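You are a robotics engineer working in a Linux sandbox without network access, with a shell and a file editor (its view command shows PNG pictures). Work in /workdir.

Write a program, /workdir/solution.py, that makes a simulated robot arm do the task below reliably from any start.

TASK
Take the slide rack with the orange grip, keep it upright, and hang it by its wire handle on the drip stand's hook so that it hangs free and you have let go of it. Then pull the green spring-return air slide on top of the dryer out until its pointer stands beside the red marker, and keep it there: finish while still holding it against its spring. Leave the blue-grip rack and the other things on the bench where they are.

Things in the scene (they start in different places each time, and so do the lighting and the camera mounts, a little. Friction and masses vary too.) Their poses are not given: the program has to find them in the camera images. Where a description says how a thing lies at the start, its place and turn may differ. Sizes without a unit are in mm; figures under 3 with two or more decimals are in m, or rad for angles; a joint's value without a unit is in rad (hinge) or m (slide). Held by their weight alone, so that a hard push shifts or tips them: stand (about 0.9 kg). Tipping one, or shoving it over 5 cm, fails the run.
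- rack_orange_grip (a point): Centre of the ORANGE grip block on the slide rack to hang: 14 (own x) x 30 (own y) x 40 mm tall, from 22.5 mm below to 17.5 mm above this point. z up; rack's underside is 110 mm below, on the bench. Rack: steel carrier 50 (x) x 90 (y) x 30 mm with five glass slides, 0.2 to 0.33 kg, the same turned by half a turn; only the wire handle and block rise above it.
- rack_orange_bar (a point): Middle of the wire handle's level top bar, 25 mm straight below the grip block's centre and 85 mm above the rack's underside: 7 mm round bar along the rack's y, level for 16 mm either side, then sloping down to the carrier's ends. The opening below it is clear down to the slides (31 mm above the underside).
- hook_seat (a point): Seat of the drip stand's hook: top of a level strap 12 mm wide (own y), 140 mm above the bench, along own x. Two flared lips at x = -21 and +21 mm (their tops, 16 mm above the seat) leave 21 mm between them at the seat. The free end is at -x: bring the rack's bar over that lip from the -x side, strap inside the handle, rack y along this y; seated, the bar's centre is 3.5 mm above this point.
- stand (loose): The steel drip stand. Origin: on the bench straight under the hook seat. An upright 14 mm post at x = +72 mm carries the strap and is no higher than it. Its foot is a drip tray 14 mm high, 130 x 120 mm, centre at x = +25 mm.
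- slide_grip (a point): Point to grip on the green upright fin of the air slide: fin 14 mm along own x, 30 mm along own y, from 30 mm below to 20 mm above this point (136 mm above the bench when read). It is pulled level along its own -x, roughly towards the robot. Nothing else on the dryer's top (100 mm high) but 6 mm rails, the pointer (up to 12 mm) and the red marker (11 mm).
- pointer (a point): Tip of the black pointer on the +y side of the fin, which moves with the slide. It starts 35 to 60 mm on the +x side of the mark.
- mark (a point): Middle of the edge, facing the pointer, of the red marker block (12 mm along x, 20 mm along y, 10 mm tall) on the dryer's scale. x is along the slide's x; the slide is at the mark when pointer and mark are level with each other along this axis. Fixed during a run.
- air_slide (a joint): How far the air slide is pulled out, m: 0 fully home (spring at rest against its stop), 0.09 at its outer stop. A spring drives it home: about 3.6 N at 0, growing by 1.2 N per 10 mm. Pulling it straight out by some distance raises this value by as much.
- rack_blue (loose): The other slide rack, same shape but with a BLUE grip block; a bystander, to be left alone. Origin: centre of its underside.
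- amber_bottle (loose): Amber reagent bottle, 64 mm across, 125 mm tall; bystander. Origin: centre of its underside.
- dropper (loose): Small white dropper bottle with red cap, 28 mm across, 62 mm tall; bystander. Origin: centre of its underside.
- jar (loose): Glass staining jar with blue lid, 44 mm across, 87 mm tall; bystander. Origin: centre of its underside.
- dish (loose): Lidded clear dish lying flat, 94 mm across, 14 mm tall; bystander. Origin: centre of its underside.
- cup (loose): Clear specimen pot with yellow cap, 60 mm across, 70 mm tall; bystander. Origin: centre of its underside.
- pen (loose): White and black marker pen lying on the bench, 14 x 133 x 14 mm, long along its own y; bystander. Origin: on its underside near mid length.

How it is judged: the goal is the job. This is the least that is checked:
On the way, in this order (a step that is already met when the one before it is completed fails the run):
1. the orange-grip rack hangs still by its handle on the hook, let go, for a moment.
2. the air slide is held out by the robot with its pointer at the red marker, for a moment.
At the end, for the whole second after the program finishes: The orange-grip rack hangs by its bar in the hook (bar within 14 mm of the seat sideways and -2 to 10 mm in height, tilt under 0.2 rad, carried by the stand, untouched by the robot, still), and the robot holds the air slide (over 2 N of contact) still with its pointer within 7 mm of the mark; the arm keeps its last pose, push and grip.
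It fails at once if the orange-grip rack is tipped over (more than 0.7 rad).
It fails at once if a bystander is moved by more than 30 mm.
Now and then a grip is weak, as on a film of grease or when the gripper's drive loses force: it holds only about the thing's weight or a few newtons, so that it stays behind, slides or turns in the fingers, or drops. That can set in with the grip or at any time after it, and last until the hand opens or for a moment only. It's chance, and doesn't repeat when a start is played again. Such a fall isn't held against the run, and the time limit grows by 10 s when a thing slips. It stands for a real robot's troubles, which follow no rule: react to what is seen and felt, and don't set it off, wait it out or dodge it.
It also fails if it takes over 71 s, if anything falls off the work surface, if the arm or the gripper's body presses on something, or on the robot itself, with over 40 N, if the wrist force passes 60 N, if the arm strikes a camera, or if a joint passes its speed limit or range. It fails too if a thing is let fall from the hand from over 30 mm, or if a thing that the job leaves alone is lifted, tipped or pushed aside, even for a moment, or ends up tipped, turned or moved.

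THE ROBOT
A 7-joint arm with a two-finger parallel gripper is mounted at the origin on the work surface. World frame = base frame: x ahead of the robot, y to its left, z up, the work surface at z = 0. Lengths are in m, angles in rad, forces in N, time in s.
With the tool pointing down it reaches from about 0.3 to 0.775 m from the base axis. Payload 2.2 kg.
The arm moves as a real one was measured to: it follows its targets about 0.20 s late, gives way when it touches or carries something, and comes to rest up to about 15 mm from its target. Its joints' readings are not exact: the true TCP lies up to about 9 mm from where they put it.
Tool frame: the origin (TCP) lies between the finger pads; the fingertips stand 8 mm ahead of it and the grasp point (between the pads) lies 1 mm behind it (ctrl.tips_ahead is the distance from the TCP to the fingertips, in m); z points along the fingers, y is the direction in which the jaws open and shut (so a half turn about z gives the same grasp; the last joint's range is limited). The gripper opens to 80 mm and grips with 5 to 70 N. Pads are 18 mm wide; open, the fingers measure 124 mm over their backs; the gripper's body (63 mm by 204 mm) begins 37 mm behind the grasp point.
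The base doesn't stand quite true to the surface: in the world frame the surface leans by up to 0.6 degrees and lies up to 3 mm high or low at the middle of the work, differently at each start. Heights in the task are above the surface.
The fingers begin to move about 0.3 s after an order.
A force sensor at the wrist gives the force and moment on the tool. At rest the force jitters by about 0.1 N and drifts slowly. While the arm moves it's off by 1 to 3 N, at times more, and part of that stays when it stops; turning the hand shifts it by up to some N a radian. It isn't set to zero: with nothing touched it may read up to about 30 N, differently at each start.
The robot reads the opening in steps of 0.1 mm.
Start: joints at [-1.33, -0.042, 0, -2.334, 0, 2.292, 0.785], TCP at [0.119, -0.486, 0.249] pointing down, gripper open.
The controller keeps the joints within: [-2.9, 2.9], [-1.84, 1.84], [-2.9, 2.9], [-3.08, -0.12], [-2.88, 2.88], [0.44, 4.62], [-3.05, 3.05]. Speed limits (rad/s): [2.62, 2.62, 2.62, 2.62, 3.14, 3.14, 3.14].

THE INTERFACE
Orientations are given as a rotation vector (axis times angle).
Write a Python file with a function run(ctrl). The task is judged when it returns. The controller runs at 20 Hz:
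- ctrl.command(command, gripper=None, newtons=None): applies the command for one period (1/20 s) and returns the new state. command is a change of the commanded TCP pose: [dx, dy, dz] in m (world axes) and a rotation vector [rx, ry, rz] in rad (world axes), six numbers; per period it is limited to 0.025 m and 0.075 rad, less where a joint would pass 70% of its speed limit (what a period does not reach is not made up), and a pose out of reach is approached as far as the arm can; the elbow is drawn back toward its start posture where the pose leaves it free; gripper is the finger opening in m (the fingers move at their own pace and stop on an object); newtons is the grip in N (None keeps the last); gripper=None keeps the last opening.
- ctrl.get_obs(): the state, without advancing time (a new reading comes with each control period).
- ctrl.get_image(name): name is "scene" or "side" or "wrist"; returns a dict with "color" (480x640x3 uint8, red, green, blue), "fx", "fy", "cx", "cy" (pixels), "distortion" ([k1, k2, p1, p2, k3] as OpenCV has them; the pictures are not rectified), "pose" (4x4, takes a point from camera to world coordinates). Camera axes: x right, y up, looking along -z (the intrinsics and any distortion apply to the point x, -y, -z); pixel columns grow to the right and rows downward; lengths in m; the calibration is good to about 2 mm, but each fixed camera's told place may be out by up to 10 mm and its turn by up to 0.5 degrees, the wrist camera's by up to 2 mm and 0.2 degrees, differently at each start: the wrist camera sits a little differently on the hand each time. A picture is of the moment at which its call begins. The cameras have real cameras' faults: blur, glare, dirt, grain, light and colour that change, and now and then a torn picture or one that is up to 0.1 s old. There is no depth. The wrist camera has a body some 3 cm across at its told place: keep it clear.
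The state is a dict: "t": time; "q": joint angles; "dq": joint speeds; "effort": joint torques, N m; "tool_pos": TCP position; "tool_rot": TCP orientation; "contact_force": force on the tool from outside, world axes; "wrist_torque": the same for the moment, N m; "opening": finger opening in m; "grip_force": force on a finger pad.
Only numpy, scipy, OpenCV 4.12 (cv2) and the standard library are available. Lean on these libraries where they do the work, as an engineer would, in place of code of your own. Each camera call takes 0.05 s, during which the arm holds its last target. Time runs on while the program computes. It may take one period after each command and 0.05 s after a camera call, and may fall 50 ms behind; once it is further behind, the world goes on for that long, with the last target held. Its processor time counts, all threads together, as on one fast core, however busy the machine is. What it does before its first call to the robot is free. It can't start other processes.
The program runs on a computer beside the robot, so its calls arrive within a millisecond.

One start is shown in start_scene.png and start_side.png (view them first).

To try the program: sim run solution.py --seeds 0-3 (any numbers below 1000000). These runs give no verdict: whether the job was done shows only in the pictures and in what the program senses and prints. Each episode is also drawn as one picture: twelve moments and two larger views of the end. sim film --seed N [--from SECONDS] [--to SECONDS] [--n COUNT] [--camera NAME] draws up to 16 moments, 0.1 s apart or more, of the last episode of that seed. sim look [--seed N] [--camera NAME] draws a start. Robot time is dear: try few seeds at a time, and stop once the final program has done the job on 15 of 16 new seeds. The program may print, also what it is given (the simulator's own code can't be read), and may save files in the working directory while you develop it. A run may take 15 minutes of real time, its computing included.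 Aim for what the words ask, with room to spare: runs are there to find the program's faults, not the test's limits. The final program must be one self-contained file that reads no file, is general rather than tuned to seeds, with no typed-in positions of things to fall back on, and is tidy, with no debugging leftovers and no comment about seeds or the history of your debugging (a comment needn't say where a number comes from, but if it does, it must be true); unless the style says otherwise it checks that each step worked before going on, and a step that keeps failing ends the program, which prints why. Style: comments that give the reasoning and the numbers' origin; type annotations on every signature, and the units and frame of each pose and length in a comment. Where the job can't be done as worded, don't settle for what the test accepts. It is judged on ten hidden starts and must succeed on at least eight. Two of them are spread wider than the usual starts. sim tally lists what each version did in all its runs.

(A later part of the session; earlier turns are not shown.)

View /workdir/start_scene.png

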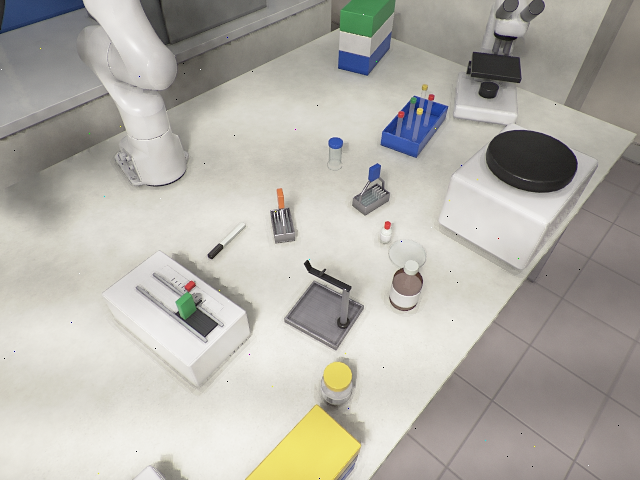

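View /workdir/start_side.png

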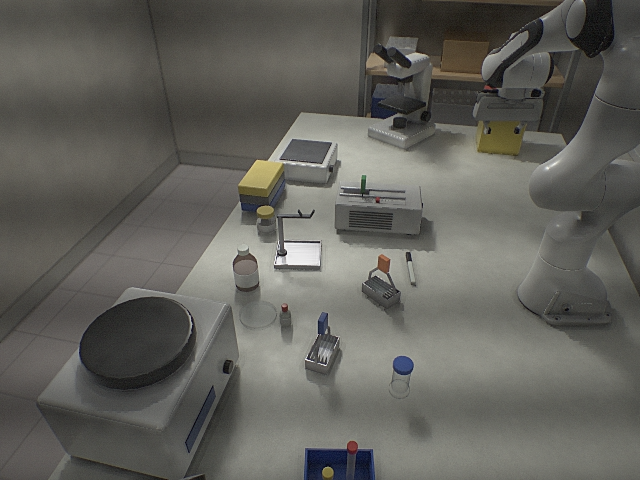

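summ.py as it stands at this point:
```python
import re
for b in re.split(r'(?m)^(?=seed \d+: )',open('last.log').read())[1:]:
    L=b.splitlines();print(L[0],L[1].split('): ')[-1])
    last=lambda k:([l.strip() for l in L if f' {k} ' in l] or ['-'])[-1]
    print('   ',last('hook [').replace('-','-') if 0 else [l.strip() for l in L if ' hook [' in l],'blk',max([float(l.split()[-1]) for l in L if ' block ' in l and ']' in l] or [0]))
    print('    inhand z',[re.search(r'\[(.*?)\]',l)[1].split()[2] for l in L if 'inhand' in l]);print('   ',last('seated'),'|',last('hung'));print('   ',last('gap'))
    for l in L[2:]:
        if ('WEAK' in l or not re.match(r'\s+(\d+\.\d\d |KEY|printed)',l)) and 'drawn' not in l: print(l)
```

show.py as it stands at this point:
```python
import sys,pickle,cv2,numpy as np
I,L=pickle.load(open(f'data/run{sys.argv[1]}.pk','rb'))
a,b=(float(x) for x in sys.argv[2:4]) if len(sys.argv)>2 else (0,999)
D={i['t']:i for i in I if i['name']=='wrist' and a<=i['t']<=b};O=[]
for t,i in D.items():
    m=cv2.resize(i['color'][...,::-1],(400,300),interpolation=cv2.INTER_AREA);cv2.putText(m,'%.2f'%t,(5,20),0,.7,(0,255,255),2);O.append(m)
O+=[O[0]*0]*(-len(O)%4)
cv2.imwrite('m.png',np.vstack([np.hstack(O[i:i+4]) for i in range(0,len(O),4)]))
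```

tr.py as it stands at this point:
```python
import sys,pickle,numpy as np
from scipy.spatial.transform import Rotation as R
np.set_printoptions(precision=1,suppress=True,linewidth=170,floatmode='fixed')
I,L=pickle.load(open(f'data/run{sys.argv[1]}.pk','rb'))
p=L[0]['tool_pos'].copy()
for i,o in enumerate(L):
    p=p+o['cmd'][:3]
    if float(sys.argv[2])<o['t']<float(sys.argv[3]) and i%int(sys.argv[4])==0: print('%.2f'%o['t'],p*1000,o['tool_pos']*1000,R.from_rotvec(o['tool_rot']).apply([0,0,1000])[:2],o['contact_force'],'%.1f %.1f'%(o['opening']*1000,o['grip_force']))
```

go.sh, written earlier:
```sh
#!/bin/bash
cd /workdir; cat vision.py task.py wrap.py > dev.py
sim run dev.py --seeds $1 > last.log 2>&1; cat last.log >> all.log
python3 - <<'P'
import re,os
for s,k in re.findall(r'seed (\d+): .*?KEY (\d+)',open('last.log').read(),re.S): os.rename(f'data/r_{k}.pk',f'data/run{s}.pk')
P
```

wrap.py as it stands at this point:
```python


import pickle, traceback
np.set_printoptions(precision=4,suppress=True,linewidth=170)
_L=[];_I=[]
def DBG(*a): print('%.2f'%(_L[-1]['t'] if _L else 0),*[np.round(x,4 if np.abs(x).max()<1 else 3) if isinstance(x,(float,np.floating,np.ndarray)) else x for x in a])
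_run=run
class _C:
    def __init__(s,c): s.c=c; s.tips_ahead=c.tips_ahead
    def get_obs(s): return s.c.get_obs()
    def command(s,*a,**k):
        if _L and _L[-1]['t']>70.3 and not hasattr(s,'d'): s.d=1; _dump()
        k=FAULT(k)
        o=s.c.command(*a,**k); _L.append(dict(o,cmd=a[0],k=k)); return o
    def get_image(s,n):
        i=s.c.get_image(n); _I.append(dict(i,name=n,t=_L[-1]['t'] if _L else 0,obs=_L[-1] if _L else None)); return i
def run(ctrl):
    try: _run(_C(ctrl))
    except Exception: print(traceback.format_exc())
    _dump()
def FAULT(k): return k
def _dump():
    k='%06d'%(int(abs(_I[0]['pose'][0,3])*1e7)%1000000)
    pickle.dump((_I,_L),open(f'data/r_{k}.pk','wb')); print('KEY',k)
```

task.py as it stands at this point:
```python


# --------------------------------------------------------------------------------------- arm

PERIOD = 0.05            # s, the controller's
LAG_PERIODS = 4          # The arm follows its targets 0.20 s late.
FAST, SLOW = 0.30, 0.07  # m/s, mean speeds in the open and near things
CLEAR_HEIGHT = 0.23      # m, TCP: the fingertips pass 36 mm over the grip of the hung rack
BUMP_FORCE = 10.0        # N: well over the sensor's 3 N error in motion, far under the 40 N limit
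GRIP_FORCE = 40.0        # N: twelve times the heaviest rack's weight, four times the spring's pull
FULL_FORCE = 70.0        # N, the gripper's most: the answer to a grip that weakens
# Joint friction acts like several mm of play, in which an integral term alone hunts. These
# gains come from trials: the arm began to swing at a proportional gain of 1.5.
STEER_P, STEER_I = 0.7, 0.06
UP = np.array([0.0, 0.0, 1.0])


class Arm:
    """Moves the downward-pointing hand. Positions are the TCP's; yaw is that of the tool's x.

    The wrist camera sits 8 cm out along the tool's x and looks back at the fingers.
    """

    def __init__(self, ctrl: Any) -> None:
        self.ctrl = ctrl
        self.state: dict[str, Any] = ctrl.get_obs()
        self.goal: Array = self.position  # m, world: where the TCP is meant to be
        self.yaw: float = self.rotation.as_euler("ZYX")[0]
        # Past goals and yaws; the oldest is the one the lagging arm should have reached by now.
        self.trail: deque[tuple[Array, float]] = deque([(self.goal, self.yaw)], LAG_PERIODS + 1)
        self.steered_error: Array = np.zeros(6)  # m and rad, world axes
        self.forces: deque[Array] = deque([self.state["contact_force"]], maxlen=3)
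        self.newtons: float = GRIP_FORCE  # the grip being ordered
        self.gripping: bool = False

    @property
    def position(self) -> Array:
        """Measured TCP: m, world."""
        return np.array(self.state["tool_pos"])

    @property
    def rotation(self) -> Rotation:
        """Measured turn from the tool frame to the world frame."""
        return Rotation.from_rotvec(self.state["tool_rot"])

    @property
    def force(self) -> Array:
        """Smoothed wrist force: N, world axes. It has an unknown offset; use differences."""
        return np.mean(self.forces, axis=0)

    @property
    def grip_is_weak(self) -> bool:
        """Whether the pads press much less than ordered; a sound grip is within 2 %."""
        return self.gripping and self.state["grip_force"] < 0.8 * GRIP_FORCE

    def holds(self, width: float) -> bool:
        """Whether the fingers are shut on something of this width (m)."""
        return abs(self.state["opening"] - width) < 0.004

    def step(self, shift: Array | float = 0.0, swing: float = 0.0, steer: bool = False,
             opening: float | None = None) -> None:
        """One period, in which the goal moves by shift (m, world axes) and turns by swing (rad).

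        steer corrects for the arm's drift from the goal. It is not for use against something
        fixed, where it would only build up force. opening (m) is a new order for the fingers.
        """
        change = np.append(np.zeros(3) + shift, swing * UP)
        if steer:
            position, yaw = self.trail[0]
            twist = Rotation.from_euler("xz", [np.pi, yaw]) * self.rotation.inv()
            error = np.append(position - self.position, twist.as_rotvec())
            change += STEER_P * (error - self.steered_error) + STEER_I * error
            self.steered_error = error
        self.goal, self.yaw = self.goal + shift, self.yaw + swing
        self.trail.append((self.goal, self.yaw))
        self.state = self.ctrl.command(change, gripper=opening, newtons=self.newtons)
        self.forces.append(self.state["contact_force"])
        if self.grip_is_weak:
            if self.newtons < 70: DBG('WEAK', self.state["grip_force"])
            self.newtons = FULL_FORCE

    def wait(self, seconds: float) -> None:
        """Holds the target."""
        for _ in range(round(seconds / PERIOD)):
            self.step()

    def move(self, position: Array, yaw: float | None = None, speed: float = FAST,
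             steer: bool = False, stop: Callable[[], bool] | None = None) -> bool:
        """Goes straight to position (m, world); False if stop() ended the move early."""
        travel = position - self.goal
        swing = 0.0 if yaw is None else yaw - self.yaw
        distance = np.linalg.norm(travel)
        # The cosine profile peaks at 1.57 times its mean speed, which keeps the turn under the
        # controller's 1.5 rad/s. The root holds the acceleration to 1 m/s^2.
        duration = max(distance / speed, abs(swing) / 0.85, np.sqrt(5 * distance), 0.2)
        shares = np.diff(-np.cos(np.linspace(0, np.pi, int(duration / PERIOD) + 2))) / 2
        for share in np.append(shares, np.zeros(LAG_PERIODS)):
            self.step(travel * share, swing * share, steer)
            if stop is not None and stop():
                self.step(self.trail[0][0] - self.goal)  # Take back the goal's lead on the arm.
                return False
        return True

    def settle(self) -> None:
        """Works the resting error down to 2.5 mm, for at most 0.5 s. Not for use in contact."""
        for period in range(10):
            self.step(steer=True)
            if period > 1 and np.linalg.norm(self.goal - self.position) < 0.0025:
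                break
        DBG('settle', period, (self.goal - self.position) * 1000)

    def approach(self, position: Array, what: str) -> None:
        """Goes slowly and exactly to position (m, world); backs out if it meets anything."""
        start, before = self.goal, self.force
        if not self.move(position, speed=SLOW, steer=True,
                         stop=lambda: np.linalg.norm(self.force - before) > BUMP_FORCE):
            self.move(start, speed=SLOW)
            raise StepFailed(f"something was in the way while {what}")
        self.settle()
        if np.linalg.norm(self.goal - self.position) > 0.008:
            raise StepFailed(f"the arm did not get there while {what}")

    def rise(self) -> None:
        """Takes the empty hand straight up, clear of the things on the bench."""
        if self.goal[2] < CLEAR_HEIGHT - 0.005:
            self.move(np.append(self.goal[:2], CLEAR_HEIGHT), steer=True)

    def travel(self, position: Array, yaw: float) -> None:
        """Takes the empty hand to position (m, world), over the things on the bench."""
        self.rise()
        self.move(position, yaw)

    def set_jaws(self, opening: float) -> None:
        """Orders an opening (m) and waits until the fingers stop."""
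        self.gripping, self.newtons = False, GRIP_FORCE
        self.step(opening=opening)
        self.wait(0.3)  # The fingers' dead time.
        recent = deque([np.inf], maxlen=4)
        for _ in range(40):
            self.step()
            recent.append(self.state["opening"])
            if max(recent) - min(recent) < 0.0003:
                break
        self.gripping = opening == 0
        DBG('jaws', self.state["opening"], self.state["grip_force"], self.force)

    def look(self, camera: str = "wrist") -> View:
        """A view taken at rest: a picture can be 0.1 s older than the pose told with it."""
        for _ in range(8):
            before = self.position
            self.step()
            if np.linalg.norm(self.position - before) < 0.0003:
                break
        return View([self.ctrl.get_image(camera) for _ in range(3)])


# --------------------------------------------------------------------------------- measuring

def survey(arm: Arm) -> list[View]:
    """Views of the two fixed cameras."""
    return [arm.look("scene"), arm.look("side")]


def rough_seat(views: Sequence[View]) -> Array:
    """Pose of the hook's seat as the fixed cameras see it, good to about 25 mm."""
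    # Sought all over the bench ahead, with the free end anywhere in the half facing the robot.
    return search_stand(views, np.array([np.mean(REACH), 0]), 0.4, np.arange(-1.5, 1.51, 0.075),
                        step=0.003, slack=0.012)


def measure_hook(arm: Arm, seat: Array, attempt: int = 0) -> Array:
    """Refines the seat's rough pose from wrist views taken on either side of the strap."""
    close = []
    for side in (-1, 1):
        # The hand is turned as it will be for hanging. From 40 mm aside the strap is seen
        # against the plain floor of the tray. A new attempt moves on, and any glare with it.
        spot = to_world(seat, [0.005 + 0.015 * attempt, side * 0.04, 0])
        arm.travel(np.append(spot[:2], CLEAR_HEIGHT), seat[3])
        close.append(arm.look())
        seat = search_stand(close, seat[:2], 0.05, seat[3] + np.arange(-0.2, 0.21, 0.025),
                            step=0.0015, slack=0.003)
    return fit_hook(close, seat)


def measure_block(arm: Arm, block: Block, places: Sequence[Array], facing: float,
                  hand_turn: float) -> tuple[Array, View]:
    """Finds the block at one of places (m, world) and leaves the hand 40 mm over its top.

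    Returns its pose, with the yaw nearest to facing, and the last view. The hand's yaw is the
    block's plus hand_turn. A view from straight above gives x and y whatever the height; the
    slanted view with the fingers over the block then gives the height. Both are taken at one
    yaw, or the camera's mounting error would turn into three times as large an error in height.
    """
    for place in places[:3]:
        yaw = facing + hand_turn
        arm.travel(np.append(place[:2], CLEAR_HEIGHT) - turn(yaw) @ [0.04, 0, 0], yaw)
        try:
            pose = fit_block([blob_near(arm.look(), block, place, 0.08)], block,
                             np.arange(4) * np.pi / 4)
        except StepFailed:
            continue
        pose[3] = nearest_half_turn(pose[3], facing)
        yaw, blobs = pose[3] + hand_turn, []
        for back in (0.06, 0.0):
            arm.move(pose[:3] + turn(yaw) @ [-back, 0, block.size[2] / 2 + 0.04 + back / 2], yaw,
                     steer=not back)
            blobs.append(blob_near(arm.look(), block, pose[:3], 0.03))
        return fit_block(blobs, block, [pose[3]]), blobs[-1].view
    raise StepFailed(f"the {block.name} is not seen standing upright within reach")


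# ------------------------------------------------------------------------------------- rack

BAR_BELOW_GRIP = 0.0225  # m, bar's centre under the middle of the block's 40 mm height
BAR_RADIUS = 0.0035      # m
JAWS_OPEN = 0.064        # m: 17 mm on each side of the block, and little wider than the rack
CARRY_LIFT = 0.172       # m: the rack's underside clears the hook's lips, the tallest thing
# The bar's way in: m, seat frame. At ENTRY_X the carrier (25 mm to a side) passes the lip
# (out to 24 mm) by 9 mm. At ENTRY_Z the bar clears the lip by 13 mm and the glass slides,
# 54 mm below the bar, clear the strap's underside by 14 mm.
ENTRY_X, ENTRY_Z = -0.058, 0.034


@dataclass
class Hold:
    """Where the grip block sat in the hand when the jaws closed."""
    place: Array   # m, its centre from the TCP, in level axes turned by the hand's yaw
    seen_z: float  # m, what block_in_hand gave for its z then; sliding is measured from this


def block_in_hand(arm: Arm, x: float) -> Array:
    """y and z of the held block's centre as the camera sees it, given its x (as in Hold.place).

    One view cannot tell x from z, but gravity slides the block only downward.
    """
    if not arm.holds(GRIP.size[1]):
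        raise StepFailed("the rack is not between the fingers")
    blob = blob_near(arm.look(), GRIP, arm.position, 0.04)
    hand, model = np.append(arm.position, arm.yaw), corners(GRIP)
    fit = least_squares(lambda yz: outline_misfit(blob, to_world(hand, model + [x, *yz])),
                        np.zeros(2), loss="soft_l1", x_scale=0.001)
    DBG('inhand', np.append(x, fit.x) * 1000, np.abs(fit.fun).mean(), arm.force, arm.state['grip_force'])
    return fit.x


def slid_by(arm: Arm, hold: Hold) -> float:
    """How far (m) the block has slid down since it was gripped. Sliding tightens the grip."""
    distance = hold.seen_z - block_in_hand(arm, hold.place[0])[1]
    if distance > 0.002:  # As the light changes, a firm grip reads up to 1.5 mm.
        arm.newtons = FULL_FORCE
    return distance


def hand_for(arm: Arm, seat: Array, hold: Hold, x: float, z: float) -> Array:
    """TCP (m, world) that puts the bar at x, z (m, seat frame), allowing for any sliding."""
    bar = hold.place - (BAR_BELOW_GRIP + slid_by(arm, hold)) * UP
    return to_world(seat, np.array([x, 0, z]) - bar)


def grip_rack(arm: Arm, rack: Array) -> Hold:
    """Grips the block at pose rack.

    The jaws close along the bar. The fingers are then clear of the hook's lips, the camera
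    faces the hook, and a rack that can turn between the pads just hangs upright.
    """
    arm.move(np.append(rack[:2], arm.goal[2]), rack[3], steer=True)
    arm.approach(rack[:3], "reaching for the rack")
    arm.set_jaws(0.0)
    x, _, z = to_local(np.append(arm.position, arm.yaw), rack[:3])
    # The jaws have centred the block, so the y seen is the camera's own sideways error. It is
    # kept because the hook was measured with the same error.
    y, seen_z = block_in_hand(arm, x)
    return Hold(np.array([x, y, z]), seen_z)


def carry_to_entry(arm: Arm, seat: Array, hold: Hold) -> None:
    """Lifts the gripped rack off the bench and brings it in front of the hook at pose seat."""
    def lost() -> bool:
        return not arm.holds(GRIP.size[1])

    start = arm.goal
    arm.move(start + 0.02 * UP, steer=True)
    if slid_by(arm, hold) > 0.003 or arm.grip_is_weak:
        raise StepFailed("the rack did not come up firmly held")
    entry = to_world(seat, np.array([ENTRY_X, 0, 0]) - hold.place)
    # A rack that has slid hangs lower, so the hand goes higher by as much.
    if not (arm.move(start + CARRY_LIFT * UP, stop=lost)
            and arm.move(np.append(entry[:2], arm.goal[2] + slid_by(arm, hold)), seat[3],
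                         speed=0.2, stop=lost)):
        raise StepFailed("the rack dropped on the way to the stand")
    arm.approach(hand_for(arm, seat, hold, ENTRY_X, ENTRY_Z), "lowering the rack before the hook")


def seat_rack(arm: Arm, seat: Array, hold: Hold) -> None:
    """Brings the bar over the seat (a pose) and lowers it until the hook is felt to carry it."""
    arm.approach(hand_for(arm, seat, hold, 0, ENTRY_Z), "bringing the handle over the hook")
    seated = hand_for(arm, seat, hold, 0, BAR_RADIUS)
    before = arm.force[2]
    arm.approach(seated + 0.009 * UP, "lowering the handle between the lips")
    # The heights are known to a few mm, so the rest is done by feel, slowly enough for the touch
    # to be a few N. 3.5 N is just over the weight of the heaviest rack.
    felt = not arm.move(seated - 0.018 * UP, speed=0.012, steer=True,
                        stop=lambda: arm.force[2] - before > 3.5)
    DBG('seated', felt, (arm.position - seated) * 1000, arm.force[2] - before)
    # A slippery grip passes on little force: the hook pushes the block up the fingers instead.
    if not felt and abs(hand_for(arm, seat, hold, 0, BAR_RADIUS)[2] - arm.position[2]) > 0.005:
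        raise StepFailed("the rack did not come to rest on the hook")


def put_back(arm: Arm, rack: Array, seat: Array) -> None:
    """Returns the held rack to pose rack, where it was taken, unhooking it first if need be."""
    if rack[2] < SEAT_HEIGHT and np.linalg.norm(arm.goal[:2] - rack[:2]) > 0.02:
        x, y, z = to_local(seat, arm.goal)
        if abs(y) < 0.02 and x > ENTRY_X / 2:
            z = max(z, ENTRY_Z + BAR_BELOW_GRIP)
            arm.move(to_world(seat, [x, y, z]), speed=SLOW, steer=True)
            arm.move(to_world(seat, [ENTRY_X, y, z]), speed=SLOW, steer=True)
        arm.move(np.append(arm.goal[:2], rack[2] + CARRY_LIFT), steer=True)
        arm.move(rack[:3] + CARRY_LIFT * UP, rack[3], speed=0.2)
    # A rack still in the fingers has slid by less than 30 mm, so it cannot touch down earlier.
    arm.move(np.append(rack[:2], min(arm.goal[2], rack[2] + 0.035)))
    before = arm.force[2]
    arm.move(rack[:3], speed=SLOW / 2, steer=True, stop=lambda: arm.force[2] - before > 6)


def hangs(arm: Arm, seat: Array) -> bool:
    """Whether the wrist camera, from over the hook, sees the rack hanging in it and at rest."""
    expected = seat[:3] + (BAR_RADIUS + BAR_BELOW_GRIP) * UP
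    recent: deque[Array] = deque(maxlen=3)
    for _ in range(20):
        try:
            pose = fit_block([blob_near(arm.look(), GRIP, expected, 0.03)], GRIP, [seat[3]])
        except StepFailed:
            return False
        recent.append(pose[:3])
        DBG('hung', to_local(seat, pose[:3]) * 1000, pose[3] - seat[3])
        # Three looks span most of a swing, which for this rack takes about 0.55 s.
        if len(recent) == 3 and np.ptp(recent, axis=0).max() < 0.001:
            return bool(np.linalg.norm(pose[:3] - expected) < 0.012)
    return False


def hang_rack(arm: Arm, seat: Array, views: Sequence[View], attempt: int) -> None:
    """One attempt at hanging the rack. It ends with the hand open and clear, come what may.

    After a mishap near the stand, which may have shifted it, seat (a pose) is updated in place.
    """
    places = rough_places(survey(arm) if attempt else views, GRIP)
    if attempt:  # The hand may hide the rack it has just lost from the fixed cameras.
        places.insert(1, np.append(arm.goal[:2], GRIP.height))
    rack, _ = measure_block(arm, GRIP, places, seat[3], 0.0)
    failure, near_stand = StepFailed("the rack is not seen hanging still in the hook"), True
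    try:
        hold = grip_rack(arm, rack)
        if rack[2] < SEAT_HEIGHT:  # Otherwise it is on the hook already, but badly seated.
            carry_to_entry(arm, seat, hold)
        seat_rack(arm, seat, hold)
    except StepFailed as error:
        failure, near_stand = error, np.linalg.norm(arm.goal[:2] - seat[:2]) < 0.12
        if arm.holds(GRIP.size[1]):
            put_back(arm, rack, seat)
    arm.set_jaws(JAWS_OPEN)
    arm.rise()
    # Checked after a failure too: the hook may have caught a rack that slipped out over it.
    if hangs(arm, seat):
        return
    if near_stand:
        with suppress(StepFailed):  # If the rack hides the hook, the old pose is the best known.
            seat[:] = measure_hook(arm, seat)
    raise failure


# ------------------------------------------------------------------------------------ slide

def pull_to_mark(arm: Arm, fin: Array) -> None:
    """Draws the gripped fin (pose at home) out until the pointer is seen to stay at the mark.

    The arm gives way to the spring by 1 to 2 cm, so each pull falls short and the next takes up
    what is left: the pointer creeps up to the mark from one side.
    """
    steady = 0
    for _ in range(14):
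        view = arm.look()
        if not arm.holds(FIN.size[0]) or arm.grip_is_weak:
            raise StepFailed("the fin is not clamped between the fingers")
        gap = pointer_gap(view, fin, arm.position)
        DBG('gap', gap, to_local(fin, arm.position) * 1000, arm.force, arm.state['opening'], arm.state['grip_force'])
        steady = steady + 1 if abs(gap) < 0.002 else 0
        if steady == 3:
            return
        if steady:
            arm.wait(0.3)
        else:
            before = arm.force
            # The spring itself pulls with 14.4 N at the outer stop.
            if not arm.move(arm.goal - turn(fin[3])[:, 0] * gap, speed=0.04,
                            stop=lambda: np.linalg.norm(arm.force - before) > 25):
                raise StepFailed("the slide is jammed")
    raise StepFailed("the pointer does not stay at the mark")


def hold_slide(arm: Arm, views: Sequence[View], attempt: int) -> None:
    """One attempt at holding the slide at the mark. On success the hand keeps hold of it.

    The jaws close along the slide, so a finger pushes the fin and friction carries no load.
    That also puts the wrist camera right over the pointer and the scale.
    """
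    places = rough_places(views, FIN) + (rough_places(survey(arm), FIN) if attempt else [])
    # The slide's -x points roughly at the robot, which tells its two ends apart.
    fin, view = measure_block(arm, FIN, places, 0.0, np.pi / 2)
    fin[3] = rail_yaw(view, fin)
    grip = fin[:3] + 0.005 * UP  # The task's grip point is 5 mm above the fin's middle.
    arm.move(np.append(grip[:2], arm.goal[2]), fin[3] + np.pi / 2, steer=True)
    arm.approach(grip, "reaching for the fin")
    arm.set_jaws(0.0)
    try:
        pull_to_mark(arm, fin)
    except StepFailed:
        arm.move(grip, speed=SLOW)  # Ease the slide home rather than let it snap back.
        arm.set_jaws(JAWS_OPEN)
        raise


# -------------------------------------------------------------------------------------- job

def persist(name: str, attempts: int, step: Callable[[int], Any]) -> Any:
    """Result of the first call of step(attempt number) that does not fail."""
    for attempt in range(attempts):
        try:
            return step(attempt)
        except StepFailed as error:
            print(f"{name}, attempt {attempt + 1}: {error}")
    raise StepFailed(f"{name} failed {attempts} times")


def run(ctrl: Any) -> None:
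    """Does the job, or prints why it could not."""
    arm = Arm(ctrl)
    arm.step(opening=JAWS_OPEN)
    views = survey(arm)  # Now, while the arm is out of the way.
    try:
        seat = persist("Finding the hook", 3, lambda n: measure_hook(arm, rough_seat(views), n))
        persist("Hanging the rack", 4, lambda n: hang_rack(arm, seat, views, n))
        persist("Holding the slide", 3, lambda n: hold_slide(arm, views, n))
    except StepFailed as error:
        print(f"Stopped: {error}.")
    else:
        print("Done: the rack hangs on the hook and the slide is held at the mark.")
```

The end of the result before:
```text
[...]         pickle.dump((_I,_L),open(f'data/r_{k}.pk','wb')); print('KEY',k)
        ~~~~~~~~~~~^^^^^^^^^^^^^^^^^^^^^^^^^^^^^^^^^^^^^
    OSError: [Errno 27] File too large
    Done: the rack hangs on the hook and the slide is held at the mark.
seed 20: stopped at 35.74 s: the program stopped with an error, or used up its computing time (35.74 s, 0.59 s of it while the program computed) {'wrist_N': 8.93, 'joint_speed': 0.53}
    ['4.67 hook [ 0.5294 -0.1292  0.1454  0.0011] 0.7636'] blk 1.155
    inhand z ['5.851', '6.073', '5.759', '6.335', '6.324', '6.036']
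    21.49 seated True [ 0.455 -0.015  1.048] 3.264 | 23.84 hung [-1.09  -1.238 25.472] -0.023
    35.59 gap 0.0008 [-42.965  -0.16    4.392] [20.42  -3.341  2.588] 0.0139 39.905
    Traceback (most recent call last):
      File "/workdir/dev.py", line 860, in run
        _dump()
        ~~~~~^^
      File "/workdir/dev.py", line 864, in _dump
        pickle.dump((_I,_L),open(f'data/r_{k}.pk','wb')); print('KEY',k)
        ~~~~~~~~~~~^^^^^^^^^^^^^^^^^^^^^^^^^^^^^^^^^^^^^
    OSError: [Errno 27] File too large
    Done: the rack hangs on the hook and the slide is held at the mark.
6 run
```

```bash
cd /workdir; rm -f data/r_*.pk; python3 - <<'E'
s=open('wrap.py').read()
s=s.replace("pickle.dump((_I,_L)","pickle.dump((_I[1::3][:64],_L)")
open('wrap.py','w').write(s)
E
mk(){ cat > fault.py <<E

_F={}
def FAULT(k):
    t=_L[-1]['t'] if _L else 0
    if k.get('gripper')==0: _F['n']=_F.get('n',0)+1; _F.setdefault('t',t); _F['tl']=t
    if k.get('gripper') is not None: _F['g']=k['gripper']
    if 't' in _F and t>_F['t']+$1:
        _F['c']=_F.get('c',0)+1
        if _F['c']==1: DBG('WEAK injected drop'); k['gripper']=0.033
        if _F['c']==5: k['gripper']=_F['g']
    if $2 and _L and _L[-1]['tool_pos'][1]<-.2 and _F.get('g')==0:
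        _F.setdefault('sn',_F['n'])
        if _F['sn']==_F['n'] and t>_F['tl']+3: k['newtons']=5
    return k
E
}
for a in "21 2.2 1" "22 4.3 0" "23 6.8 0" "24 9.3 0"; do set -- $a; mk $2 $3; ./go.sh $1 fault.py; python3 summ.py; grep drawn last.log; done
```

```text
seed 21: ran (62.14 s, 0.54 s of it while the program computed) {'wrist_N': 8.9, 'joint_speed': 0.54}
    ['4.77 hook [ 0.5034  0.0291  0.1458 -0.2193] 0.9377'] blk 1.637
    inhand z ['4.277', '4.309', '3.595', '3.624', '3.538', '3.981', '3.557', '3.35']
    34.39 seated True [ 0.6836  0.1091 -0.9242] 3.144 | 36.94 hung [ 2.257 -1.643 25.491] -0.0111
    60.69 gap 0.0004 [-37.539   0.144   3.265] [ 1.279  3.463 -2.289] 0.0139 39.992
    14.14 WEAK injected drop
    14.49 WEAK 0.0
    Hanging the rack, attempt 1: the rack dropped on the way to the stand
    47.04 WEAK 5.008
    Holding the slide, attempt 1: the fin is not clamped between the fingers
    Done: the rack hangs on the hook and the slide is held at the mark.
1 run
seed 21 drawn, picture: /workdir/pics/film_45_21.png
seed 22: ran (40.44 s, 0.64 s of it while the program computed) {'wrist_N': 4.16, 'joint_speed': 0.43}
    ['5.37 hook [0.6342 0.07   0.1423 0.0613] 0.8897', '20.53 hook [0.6341 0.0692 0.1428 0.0636] 0.8755'] blk 1.352
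    inhand z ['3.989', '3.976', '4.201']
    - | -
    -
    15.88 WEAK injected drop
    16.23 WEAK 0.0
    Hanging the rack, attempt 1: the orange grip is not seen where it should be
    Hanging the rack, attempt 2: the orange grip is not seen where it should be
    Hanging the rack, attempt 3: the orange grip is not seen where it should be
    Hanging the rack, attempt 4: the orange grip is not seen where it should be
    Stopped: Hanging the rack failed 4 times.
1 run
seed 22 drawn, picture: /workdir/pics/film_46_22.png
seed 23: ran (39.28 s, 0.72 s of it while the program computed) {'wrist_N': 4.03, 'joint_speed': 0.41}
    ['5.08 hook [ 0.5997 -0.0443  0.1492 -0.2125] 0.7971', '24.07 hook [ 0.5994 -0.0448  0.1495 -0.2122] 0.8732'] blk 4.126
    inhand z ['4.649', '4.634', '4.811', '5.062', '5.']
    - | -
    -
    18.42 WEAK injected drop
    18.82 WEAK 0.0
    Hanging the rack, attempt 1: the rack is not between the fingers
    Hanging the rack, attempt 2: what is seen does not have the shape of the upright orange grip
    Hanging the rack, attempt 3: what is seen does not have the shape of the upright orange grip
    Hanging the rack, attempt 4: what is seen does not have the shape of the upright orange grip
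    Stopped: Hanging the rack failed 4 times.
1 run
seed 23 drawn, picture: /workdir/pics/film_47_23.png
seed 24: stopped at 71.00 s: out of time (71.0 s, 0.64 s of it while the program computed) {'wrist_N': 16.29, 'joint_speed': 0.58}
    ['4.50 hook [ 0.5373 -0.0631  0.1423 -0.0115] 0.8043', '33.69 hook [ 0.5349 -0.0578  0.1424 -0.0162] 0.88'] blk 3.57
    inhand z ['6.336', '6.156', '5.656', '6.324', '6.413', '6.386', '6.054', '5.897', '5.549', '5.926', '6.076', '5.876']
    58.34 seated True [ 0.6469  0.4054 -0.1484] 4.052 | 60.89 hung [-0.45  -0.184 25.554] -0.0011
    70.04 gap 0.0177 [-24.314   0.414   4.789] [ 5.617 -4.634  4.044] 0.0139 39.8
    20.29 WEAK injected drop
    20.64 WEAK 0.0
    Hanging the rack, attempt 1: the arm did not get there while lowering the handle between the lips
    Hanging the rack, attempt 2: the orange grip is not seen where it should be
1 run
seed 24 drawn, picture: /workdir/pics/film_48_24.png
```

```bash
cd /workdir; python3 show.py 22 13 30; cp m.png a.png; python3 show.py 23 17 30; cp m.png b.png; python3 show.py 24 19 46; sed -n '/ 19\./,/attempt 2/p' last.log | cut -c1-130; python3 tr.py 24 20 22.6 3
```

View /workdir/a.png

View /workdir/b.png

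View /workdir/m.png

```text
20.14 [541.8 -63.3 203.9] [539.9 -64.3 193.7] [ 5.0 -2.1] [-1.7 -2.8  1.1] 29.7 39.6
20.29 [541.6 -63.5 204.6] [539.7 -64.0 193.5] [ 3.8 -0.8] [-1.8 -3.3  1.5] 29.7 39.6
20.59 [541.4 -63.7 204.1] [539.6 -63.9 193.4] [3.5 0.9] [-1.7 -3.0  1.3] 29.7 39.6
20.74 [540.6 -63.5 192.1] [540.9 -64.1 194.7] [6.6 0.9] [-1.5 -3.1  4.7] 32.8 0.0
20.89 [539.6 -63.6 180.8] [540.7 -63.7 193.7] [4.9 1.9] [-1.6 -3.2  4.6] 32.9 0.0
21.04 [540.1 -63.9 173.2] [539.9 -63.6 188.9] [-2.0  2.7] [-1.7 -2.3 12.6] 29.0 70.0
21.19 [539.3 -63.9 168.7] [540.3 -63.7 188.9] [0.6 3.3] [-4.1 -2.5 14.1] 29.0 70.0
21.34 [538.5 -63.8 166.3] [540.6 -63.8 188.9] [3.3 3.7] [-4.5 -2.7 16.3] 29.0 70.0
21.49 [537.9 -63.8 163.9] [540.7 -63.8 188.8] [4.0 4.4] [-4.7 -2.7 18.0] 29.0 70.0
21.64 [537.3 -63.8 162.7] [540.8 -63.8 188.7] [5.1 4.9] [-5.2 -2.9 19.3] 29.0 70.0
21.79 [536.7 -63.8 173.5] [540.9 -63.8 188.7] [5.5 5.4] [-5.2 -2.9 20.1] 29.0 70.0
21.94 [536.1 -63.8 183.4] [540.9 -63.9 189.0] [6.0 5.8] [-4.2 -2.9 13.5] 29.0 70.0
22.09 [535.5 -63.7 193.5] [541.0 -63.9 189.2] [6.5 6.2] [-3.2 -3.4  8.9] 29.0 70.0
22.24 [533.1 -63.7 198.0] [540.6 -63.9 189.5] [5.0 6.9] [-1.4 -3.1  4.0] 29.0 70.0
22.39 [523.5 -63.9 199.6] [539.7 -63.3 189.5] [1.0 8.0] [-1.0 -2.7  2.7] 29.0 70.0
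22.54 [506.6 -64.2 201.3] [535.3 -62.9 189.5] [-2.6  9.4] [-0.3 -3.6  2.5] 29.0 70.0
```

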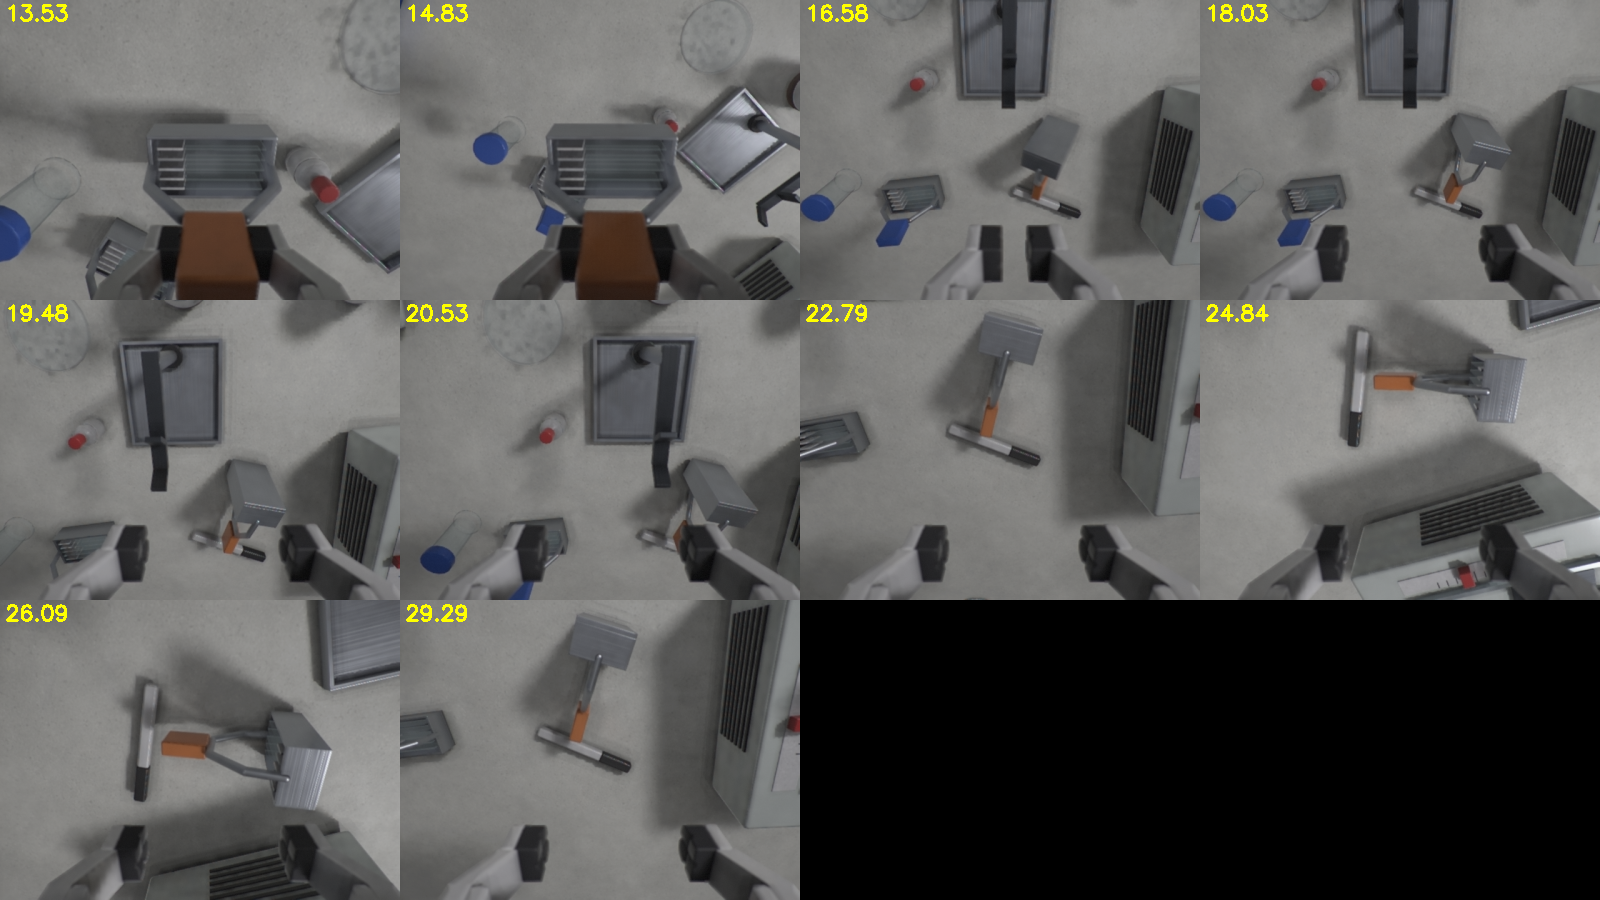

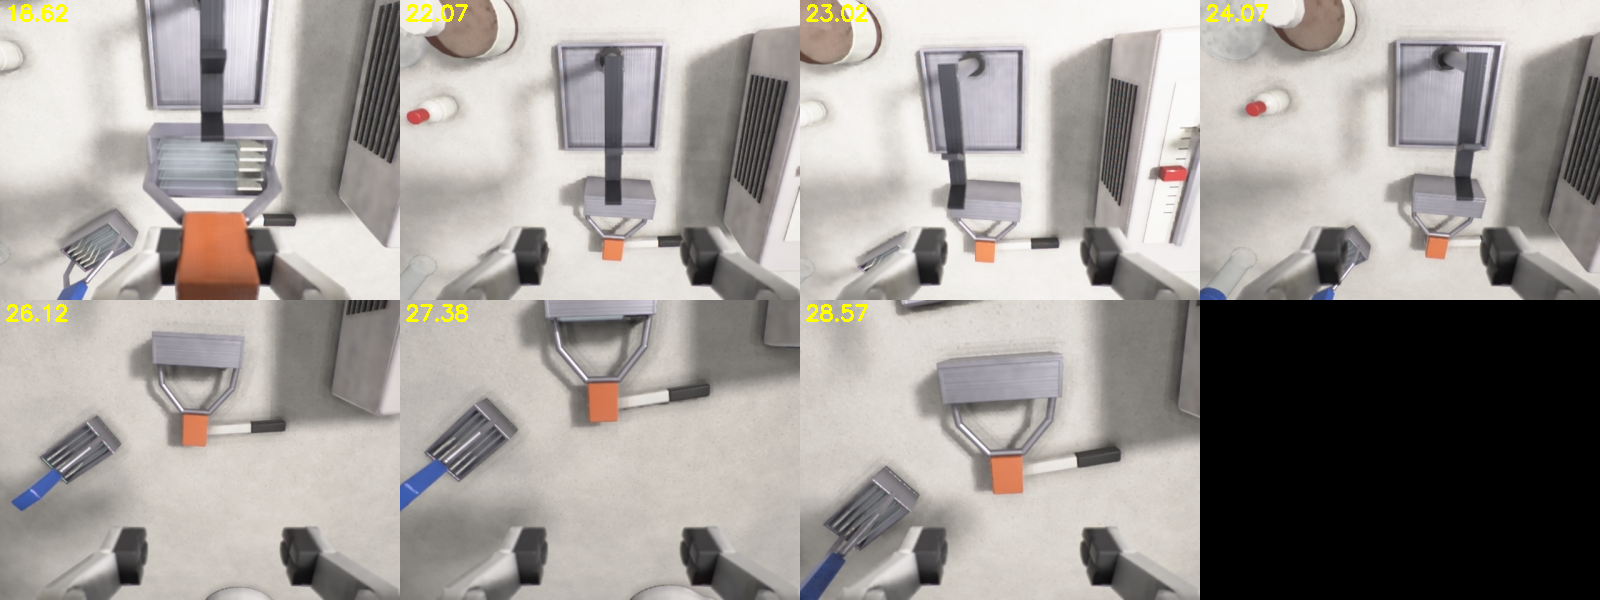

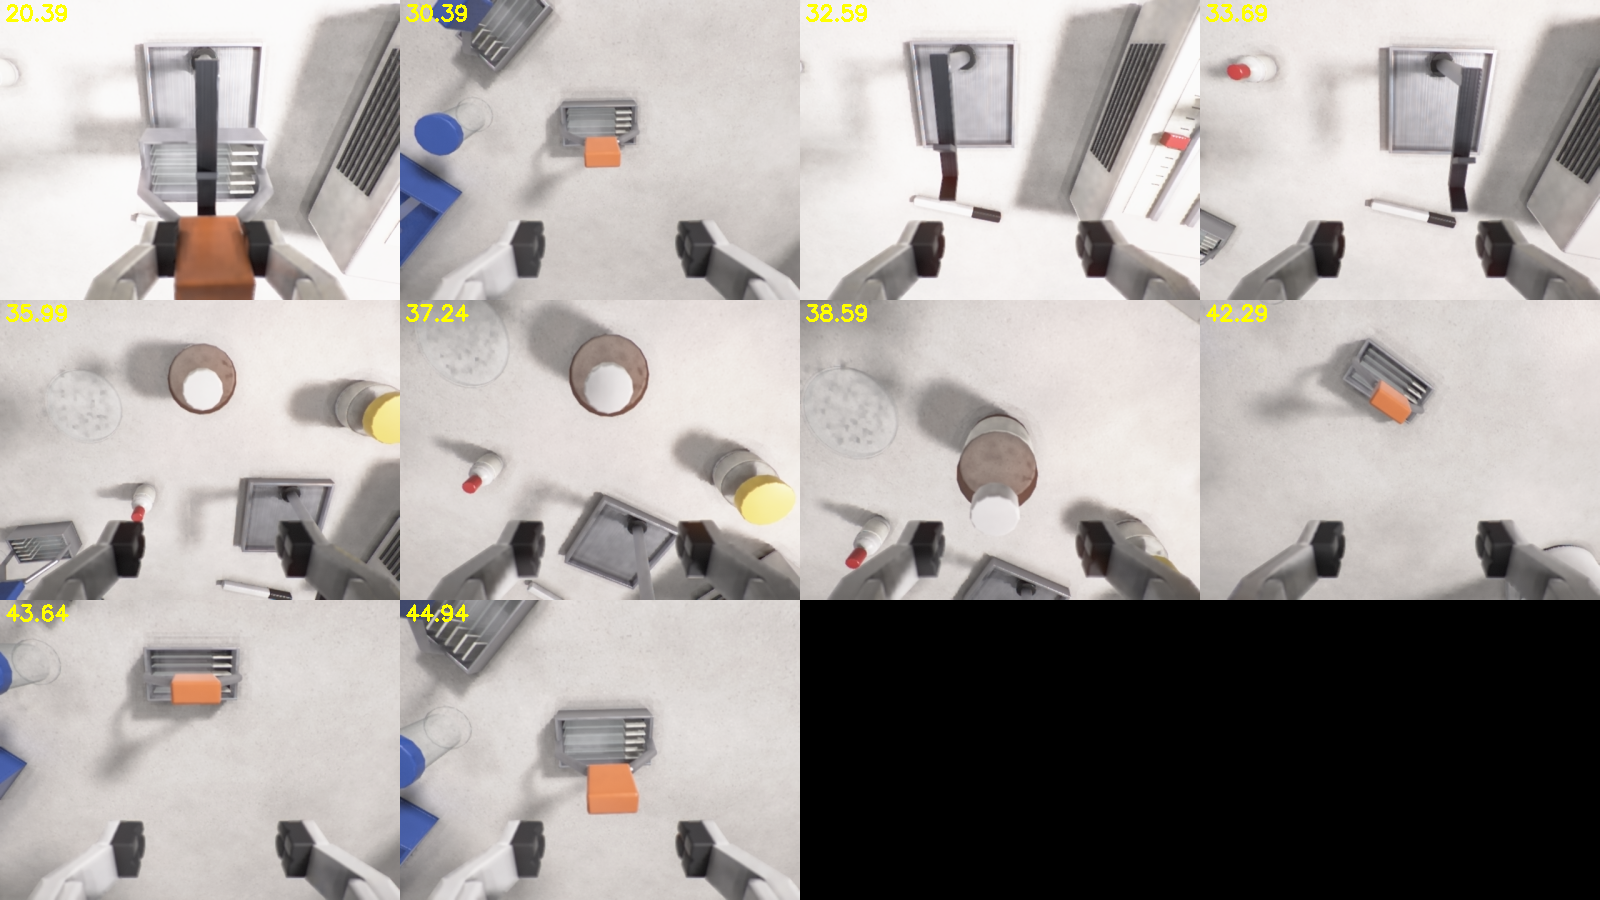

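```bash
cd /workdir; python3 - <<'E'
def rep(a,b):
    global s
    assert a in s,a
    s=s.replace(a,b)
s=open('task.py').read()
i=s.index("    def settle(");j=s.index("    def rise(")
s=s[:i]+'''    def approach(self, position: Array, what: str) -> None:
        """Goes slowly and exactly to position (m, world); backs out if it meets anything."""
        start, before = self.goal, self.force

        def bumped() -> bool:
            return bool(np.linalg.norm(self.force - before) > BUMP_FORCE)

        free = self.move(position, speed=SLOW, steer=True, stop=bumped)
        for _ in range(10):  # Up to 0.5 s to work the resting error down.
            if not free:
                break
            self.step(steer=True)
            free = not bumped()
            if np.linalg.norm(position - self.position) < 0.0025:
                break
        DBG('settle', (position - self.position) * 1000)
        if not free or np.linalg.norm(position - self.position) > 0.008:
            self.move(start, speed=SLOW)
            raise StepFailed(f"the hand was held up while {what}")

'''+s[j:]
i=s.index("def measure_block");j=s.index("# ------------------------------------------------------------------------------------- rack")
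s=s[:i]+'''def measure_block(arm: Arm, block: Block, places: Sequence[Array], facing: float,
                  hand_turn: float) -> tuple[Array, View]:
    """Finds the block at one of places (m, world) and leaves the hand 40 mm over its top.

    Returns its pose, with the yaw nearest to facing, and the last view. The hand's yaw is the
    block's plus hand_turn. A view from straight above gives x and y whatever the height; the
    slanted view with the fingers over the block then gives the height. Both are taken at one
    yaw, or the camera's mounting error would turn into a much larger error in height.
    """
    for place in places[:3]:
        yaw = facing + hand_turn
        arm.travel(np.append(place[:2], CLEAR_HEIGHT) - turn(yaw) @ [0.04, 0, 0], yaw)
        with suppress(StepFailed):  # Not the block: on to the next place.
            pose = fit_block([blob_near(arm.look(), block, place, 0.08)], block,
                             np.arange(4) * np.pi / 4)
            pose[3] = nearest_half_turn(pose[3], facing)
            yaw, blobs = pose[3] + hand_turn, []
            top = pose[:3] + block.size[2] / 2 * UP
            for back, up in ((0.06, 0.07), (0.0, 0.04)):  # m, TCP from the block's top
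                arm.move(top + turn(yaw) @ [-back, 0, up], yaw, steer=back == 0)
                blobs.append(blob_near(arm.look(), block, pose[:3], 0.03))
            return fit_block(blobs, block, [pose[3]]), blobs[-1].view
    raise StepFailed(f"the {block.name} is not seen standing upright within reach")


'''+s[j:]
i=s.index("def seat_rack");j=s.index("def hangs")
s=s[:i]+'''def seat_rack(arm: Arm, seat: Array, hold: Hold) -> None:
    """Brings the bar over the seat (a pose) and lowers it until the hook carries it.

    If that fails, the rack is left held in front of the hook.
    """
    arm.approach(hand_for(arm, seat, hold, 0, ENTRY_Z), "bringing the handle over the hook")
    seated, before = hand_for(arm, seat, hold, 0, BAR_RADIUS), arm.force[2]

    def carried() -> bool:
        return arm.force[2] - before > 3.5  # N, just over the weight of the heaviest rack

    # The heights are known to a few mm, so the last part is done by feel, and slowly enough for
    # the touch to be a few N.
    arm.move(seated + 0.009 * UP, speed=SLOW, steer=True, stop=carried)
    felt = not arm.move(seated - 0.018 * UP, speed=0.012, steer=True, stop=carried)
    # The camera has the last word: the bar may have landed on a lip, and a slippery grip passes
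    # on no force, as the hook just pushes the block up between the fingers.
    too_high = arm.position[2] - hand_for(arm, seat, hold, 0, BAR_RADIUS)[2]
    DBG('seated', felt, (arm.position - seated) * 1000, arm.force[2] - before, too_high)
    if too_high > 0.010 or (too_high < -0.010 and not felt):
        for x in (0, ENTRY_X):
            arm.move(hand_for(arm, seat, hold, x, ENTRY_Z), speed=SLOW, steer=True)
        raise StepFailed("the bar did not come to rest on the hook's seat")


def put_back(arm: Arm, rack: Array) -> None:
    """Returns the held rack to pose rack, where it was taken and the bench is known to be free."""
    if np.linalg.norm(arm.goal[:2] - rack[:2]) > 0.005:
        arm.move(np.append(arm.goal[:2], rack[2] + CARRY_LIFT + MOST_SLIDE), steer=True)
        arm.move(np.append(rack[:2], arm.goal[2]), rack[3], speed=CARRY_SPEED)
    arm.move(np.append(rack[:2], min(arm.goal[2], rack[2] + MOST_SLIDE + 0.005)))
    before = arm.force[2]
    arm.move(rack[:3], speed=SLOW / 2, steer=True, stop=lambda: arm.force[2] - before > 5)


'''+s[j:]
i=s.index("def hang_rack");j=s.index("# ------------------------------------------------------------------------------------ slide")
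s=s[:i]+'''def hang_rack(arm: Arm, bench: Bench, attempt: int) -> None:
    """One attempt at hanging the rack. It ends with the hand open, and with bench up to date."""
    if attempt:  # A dropped rack may have skidded away from where the hand lost it.
        bench.rack_places[1:] = rough_places(survey(arm), GRIP)
    seat = bench.seat
    rack, _ = measure_block(arm, GRIP, bench.rack_places, seat[3], 0.0)
    on_bench = rack[2] < SEAT_HEIGHT  # Otherwise it is on the hook already, but badly seated.
    failure, near_stand = StepFailed("the rack is not seen hanging still in the hook"), True
    try:
        hold = grip_rack(arm, rack)
        if on_bench:
            carry_to_entry(arm, seat, hold)
        seat_rack(arm, seat, hold)
    except StepFailed as error:
        failure, near_stand = error, np.linalg.norm(arm.goal[:2] - seat[:2]) < 0.1
        if on_bench and arm.holds(GRIP.size[1]):
            put_back(arm, rack)
    arm.set_jaws(JAWS_OPEN)
    arm.rise()
    # Checked after a failure too: the hook may have caught a rack that slipped out over it.
    if hangs(arm, seat):
        return
    bench.rack_places = [np.append(arm.goal[:2], GRIP.height)]
    if near_stand:  # The mishap may have shifted it.
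        with suppress(StepFailed):  # If the rack hides the hook, the old pose is the best known.
            bench.seat = measure_hook(arm, seat)
    raise failure


'''+s[j:]
rep('''@dataclass
class Hold:''','''@dataclass
class Bench:
    """What is known of the bench from one attempt at hanging to the next."""
    seat: Array               # pose of the hook's seat
    rack_places: list[Array]  # m, world: where to look for the grip block, likeliest first


@dataclass
class Hold:''')
rep("# The bar's way in","CARRY_SPEED = 0.2        # m/s, mean\nMOST_SLIDE = 0.028       # m: half the block's height and the 8 mm of the fingertips; then it drops\n# The bar's way in")
rep("speed=0.2, stop=lost","speed=CARRY_SPEED, stop=lost")
rep('''        persist("Hanging the rack", 4, lambda n: hang_rack(arm, seat, views, n))''','''        bench = Bench(seat, rough_places(views, GRIP))
        persist("Hanging the rack", 3, lambda n: hang_rack(arm, bench, n))''')
rep("    places = rough_places(views, FIN) + (rough_places(survey(arm), FIN) if attempt else [])\n","    places = rough_places(views, FIN)\n    if attempt:\n        places[1:] = rough_places(survey(arm), FIN)\n")
open('task.py','w').write(s)
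E
./go.sh 24 fault.py; python3 summ.py
cat > fault2.py <<'E'

_F={}
def FAULT(k):
    if k.get('gripper')==0: _F['n']=_F.get('n',0)+1
    if _F.get('n')==1: k['newtons']=10
    return k
_mh=measure_hook
def measure_hook(arm,seat,attempt=0):
    s=_mh(arm,seat,attempt)
    return s
E
./go.sh 25 fault2.py; python3 summ.py
cat > fault3.py <<'E'

_F={}
_h=hangs
def hangs(arm,seat):
    r=_h(arm,seat)
    if not _F: _F['x']=1; return False
    return r
E
./go.sh 26 fault3.py; python3 summ.py
```

```text
seed 24: ran (36.77 s, 0.67 s of it while the program computed) {'wrist_N': 8.88, 'joint_speed': 0.52}
    ['4.58 hook [ 0.5374 -0.0637  0.1433 -0.0031] 0.7464'] blk 1.396
    inhand z ['6.231', '5.976', '5.631', '6.352', '6.491', '6.423', '-12.363']
    21.22 seated True [ 2.659  0.071 15.199] 8.214 -0.0036 | 23.72 hung [ 0.889 -1.946 25.466] -0.002
    35.32 gap 0.0002 [-41.08    0.465   4.281] [ 7.547 -4.802  3.571] 0.0139 39.904
    20.52 WEAK injected drop
    20.87 WEAK 0.0
    Done: the rack hangs on the hook and the slide is held at the mark.
1 run
seed 25: ran (51.56 s, 0.61 s of it while the program computed) {'wrist_N': 10.68, 'joint_speed': 0.51}
    ['4.75 hook [ 0.5806 -0.1453  0.1449 -0.08  ] 0.7912'] blk 1.521
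    inhand z ['4.778', '-19.037', '3.604', '3.458', '3.471', '3.984', '3.726', '3.517', '3.539']
    35.21 seated True [ 1.457  0.053 -1.11 ] 5.069 -0.0011 | 37.91 hung [ 2.302 -1.736 25.561] 0.0174
    50.11 gap 0.0006 [-56.278   0.178   4.518] [11.404 -6.621  0.735] 0.0139 40.105
    12.46 WEAK 9.995
    Hanging the rack, attempt 1: the rack did not come up firmly held
    Done: the rack hangs on the hook and the slide is held at the mark.
1 run
seed 26: ran (44.71 s, 0.66 s of it while the program computed) {'wrist_N': 4.08, 'joint_speed': 0.44}
    ['5.01 hook [0.6519 0.008  0.1427 0.0916] 0.7774', '27.73 hook [0.6517 0.0077 0.1437 0.0869] 0.5971'] blk 2.988
    inhand z ['3.325', '3.367', '3.221', '3.231', '2.926', '3.122', '3.22']
    22.93 seated True [ 1.118  0.493 -0.816] 3.115 -0.0007 | 25.63 hung [ 2.103 -1.71  25.493] -0.0235
    -
    Hanging the rack, attempt 1: the rack is not seen hanging still in the hook
    Hanging the rack, attempt 2: the orange grip is not seen standing upright within reach
    Hanging the rack, attempt 3: the orange grip is not seen standing upright within reach
    Stopped: Hanging the rack failed 3 times.
1 run
```

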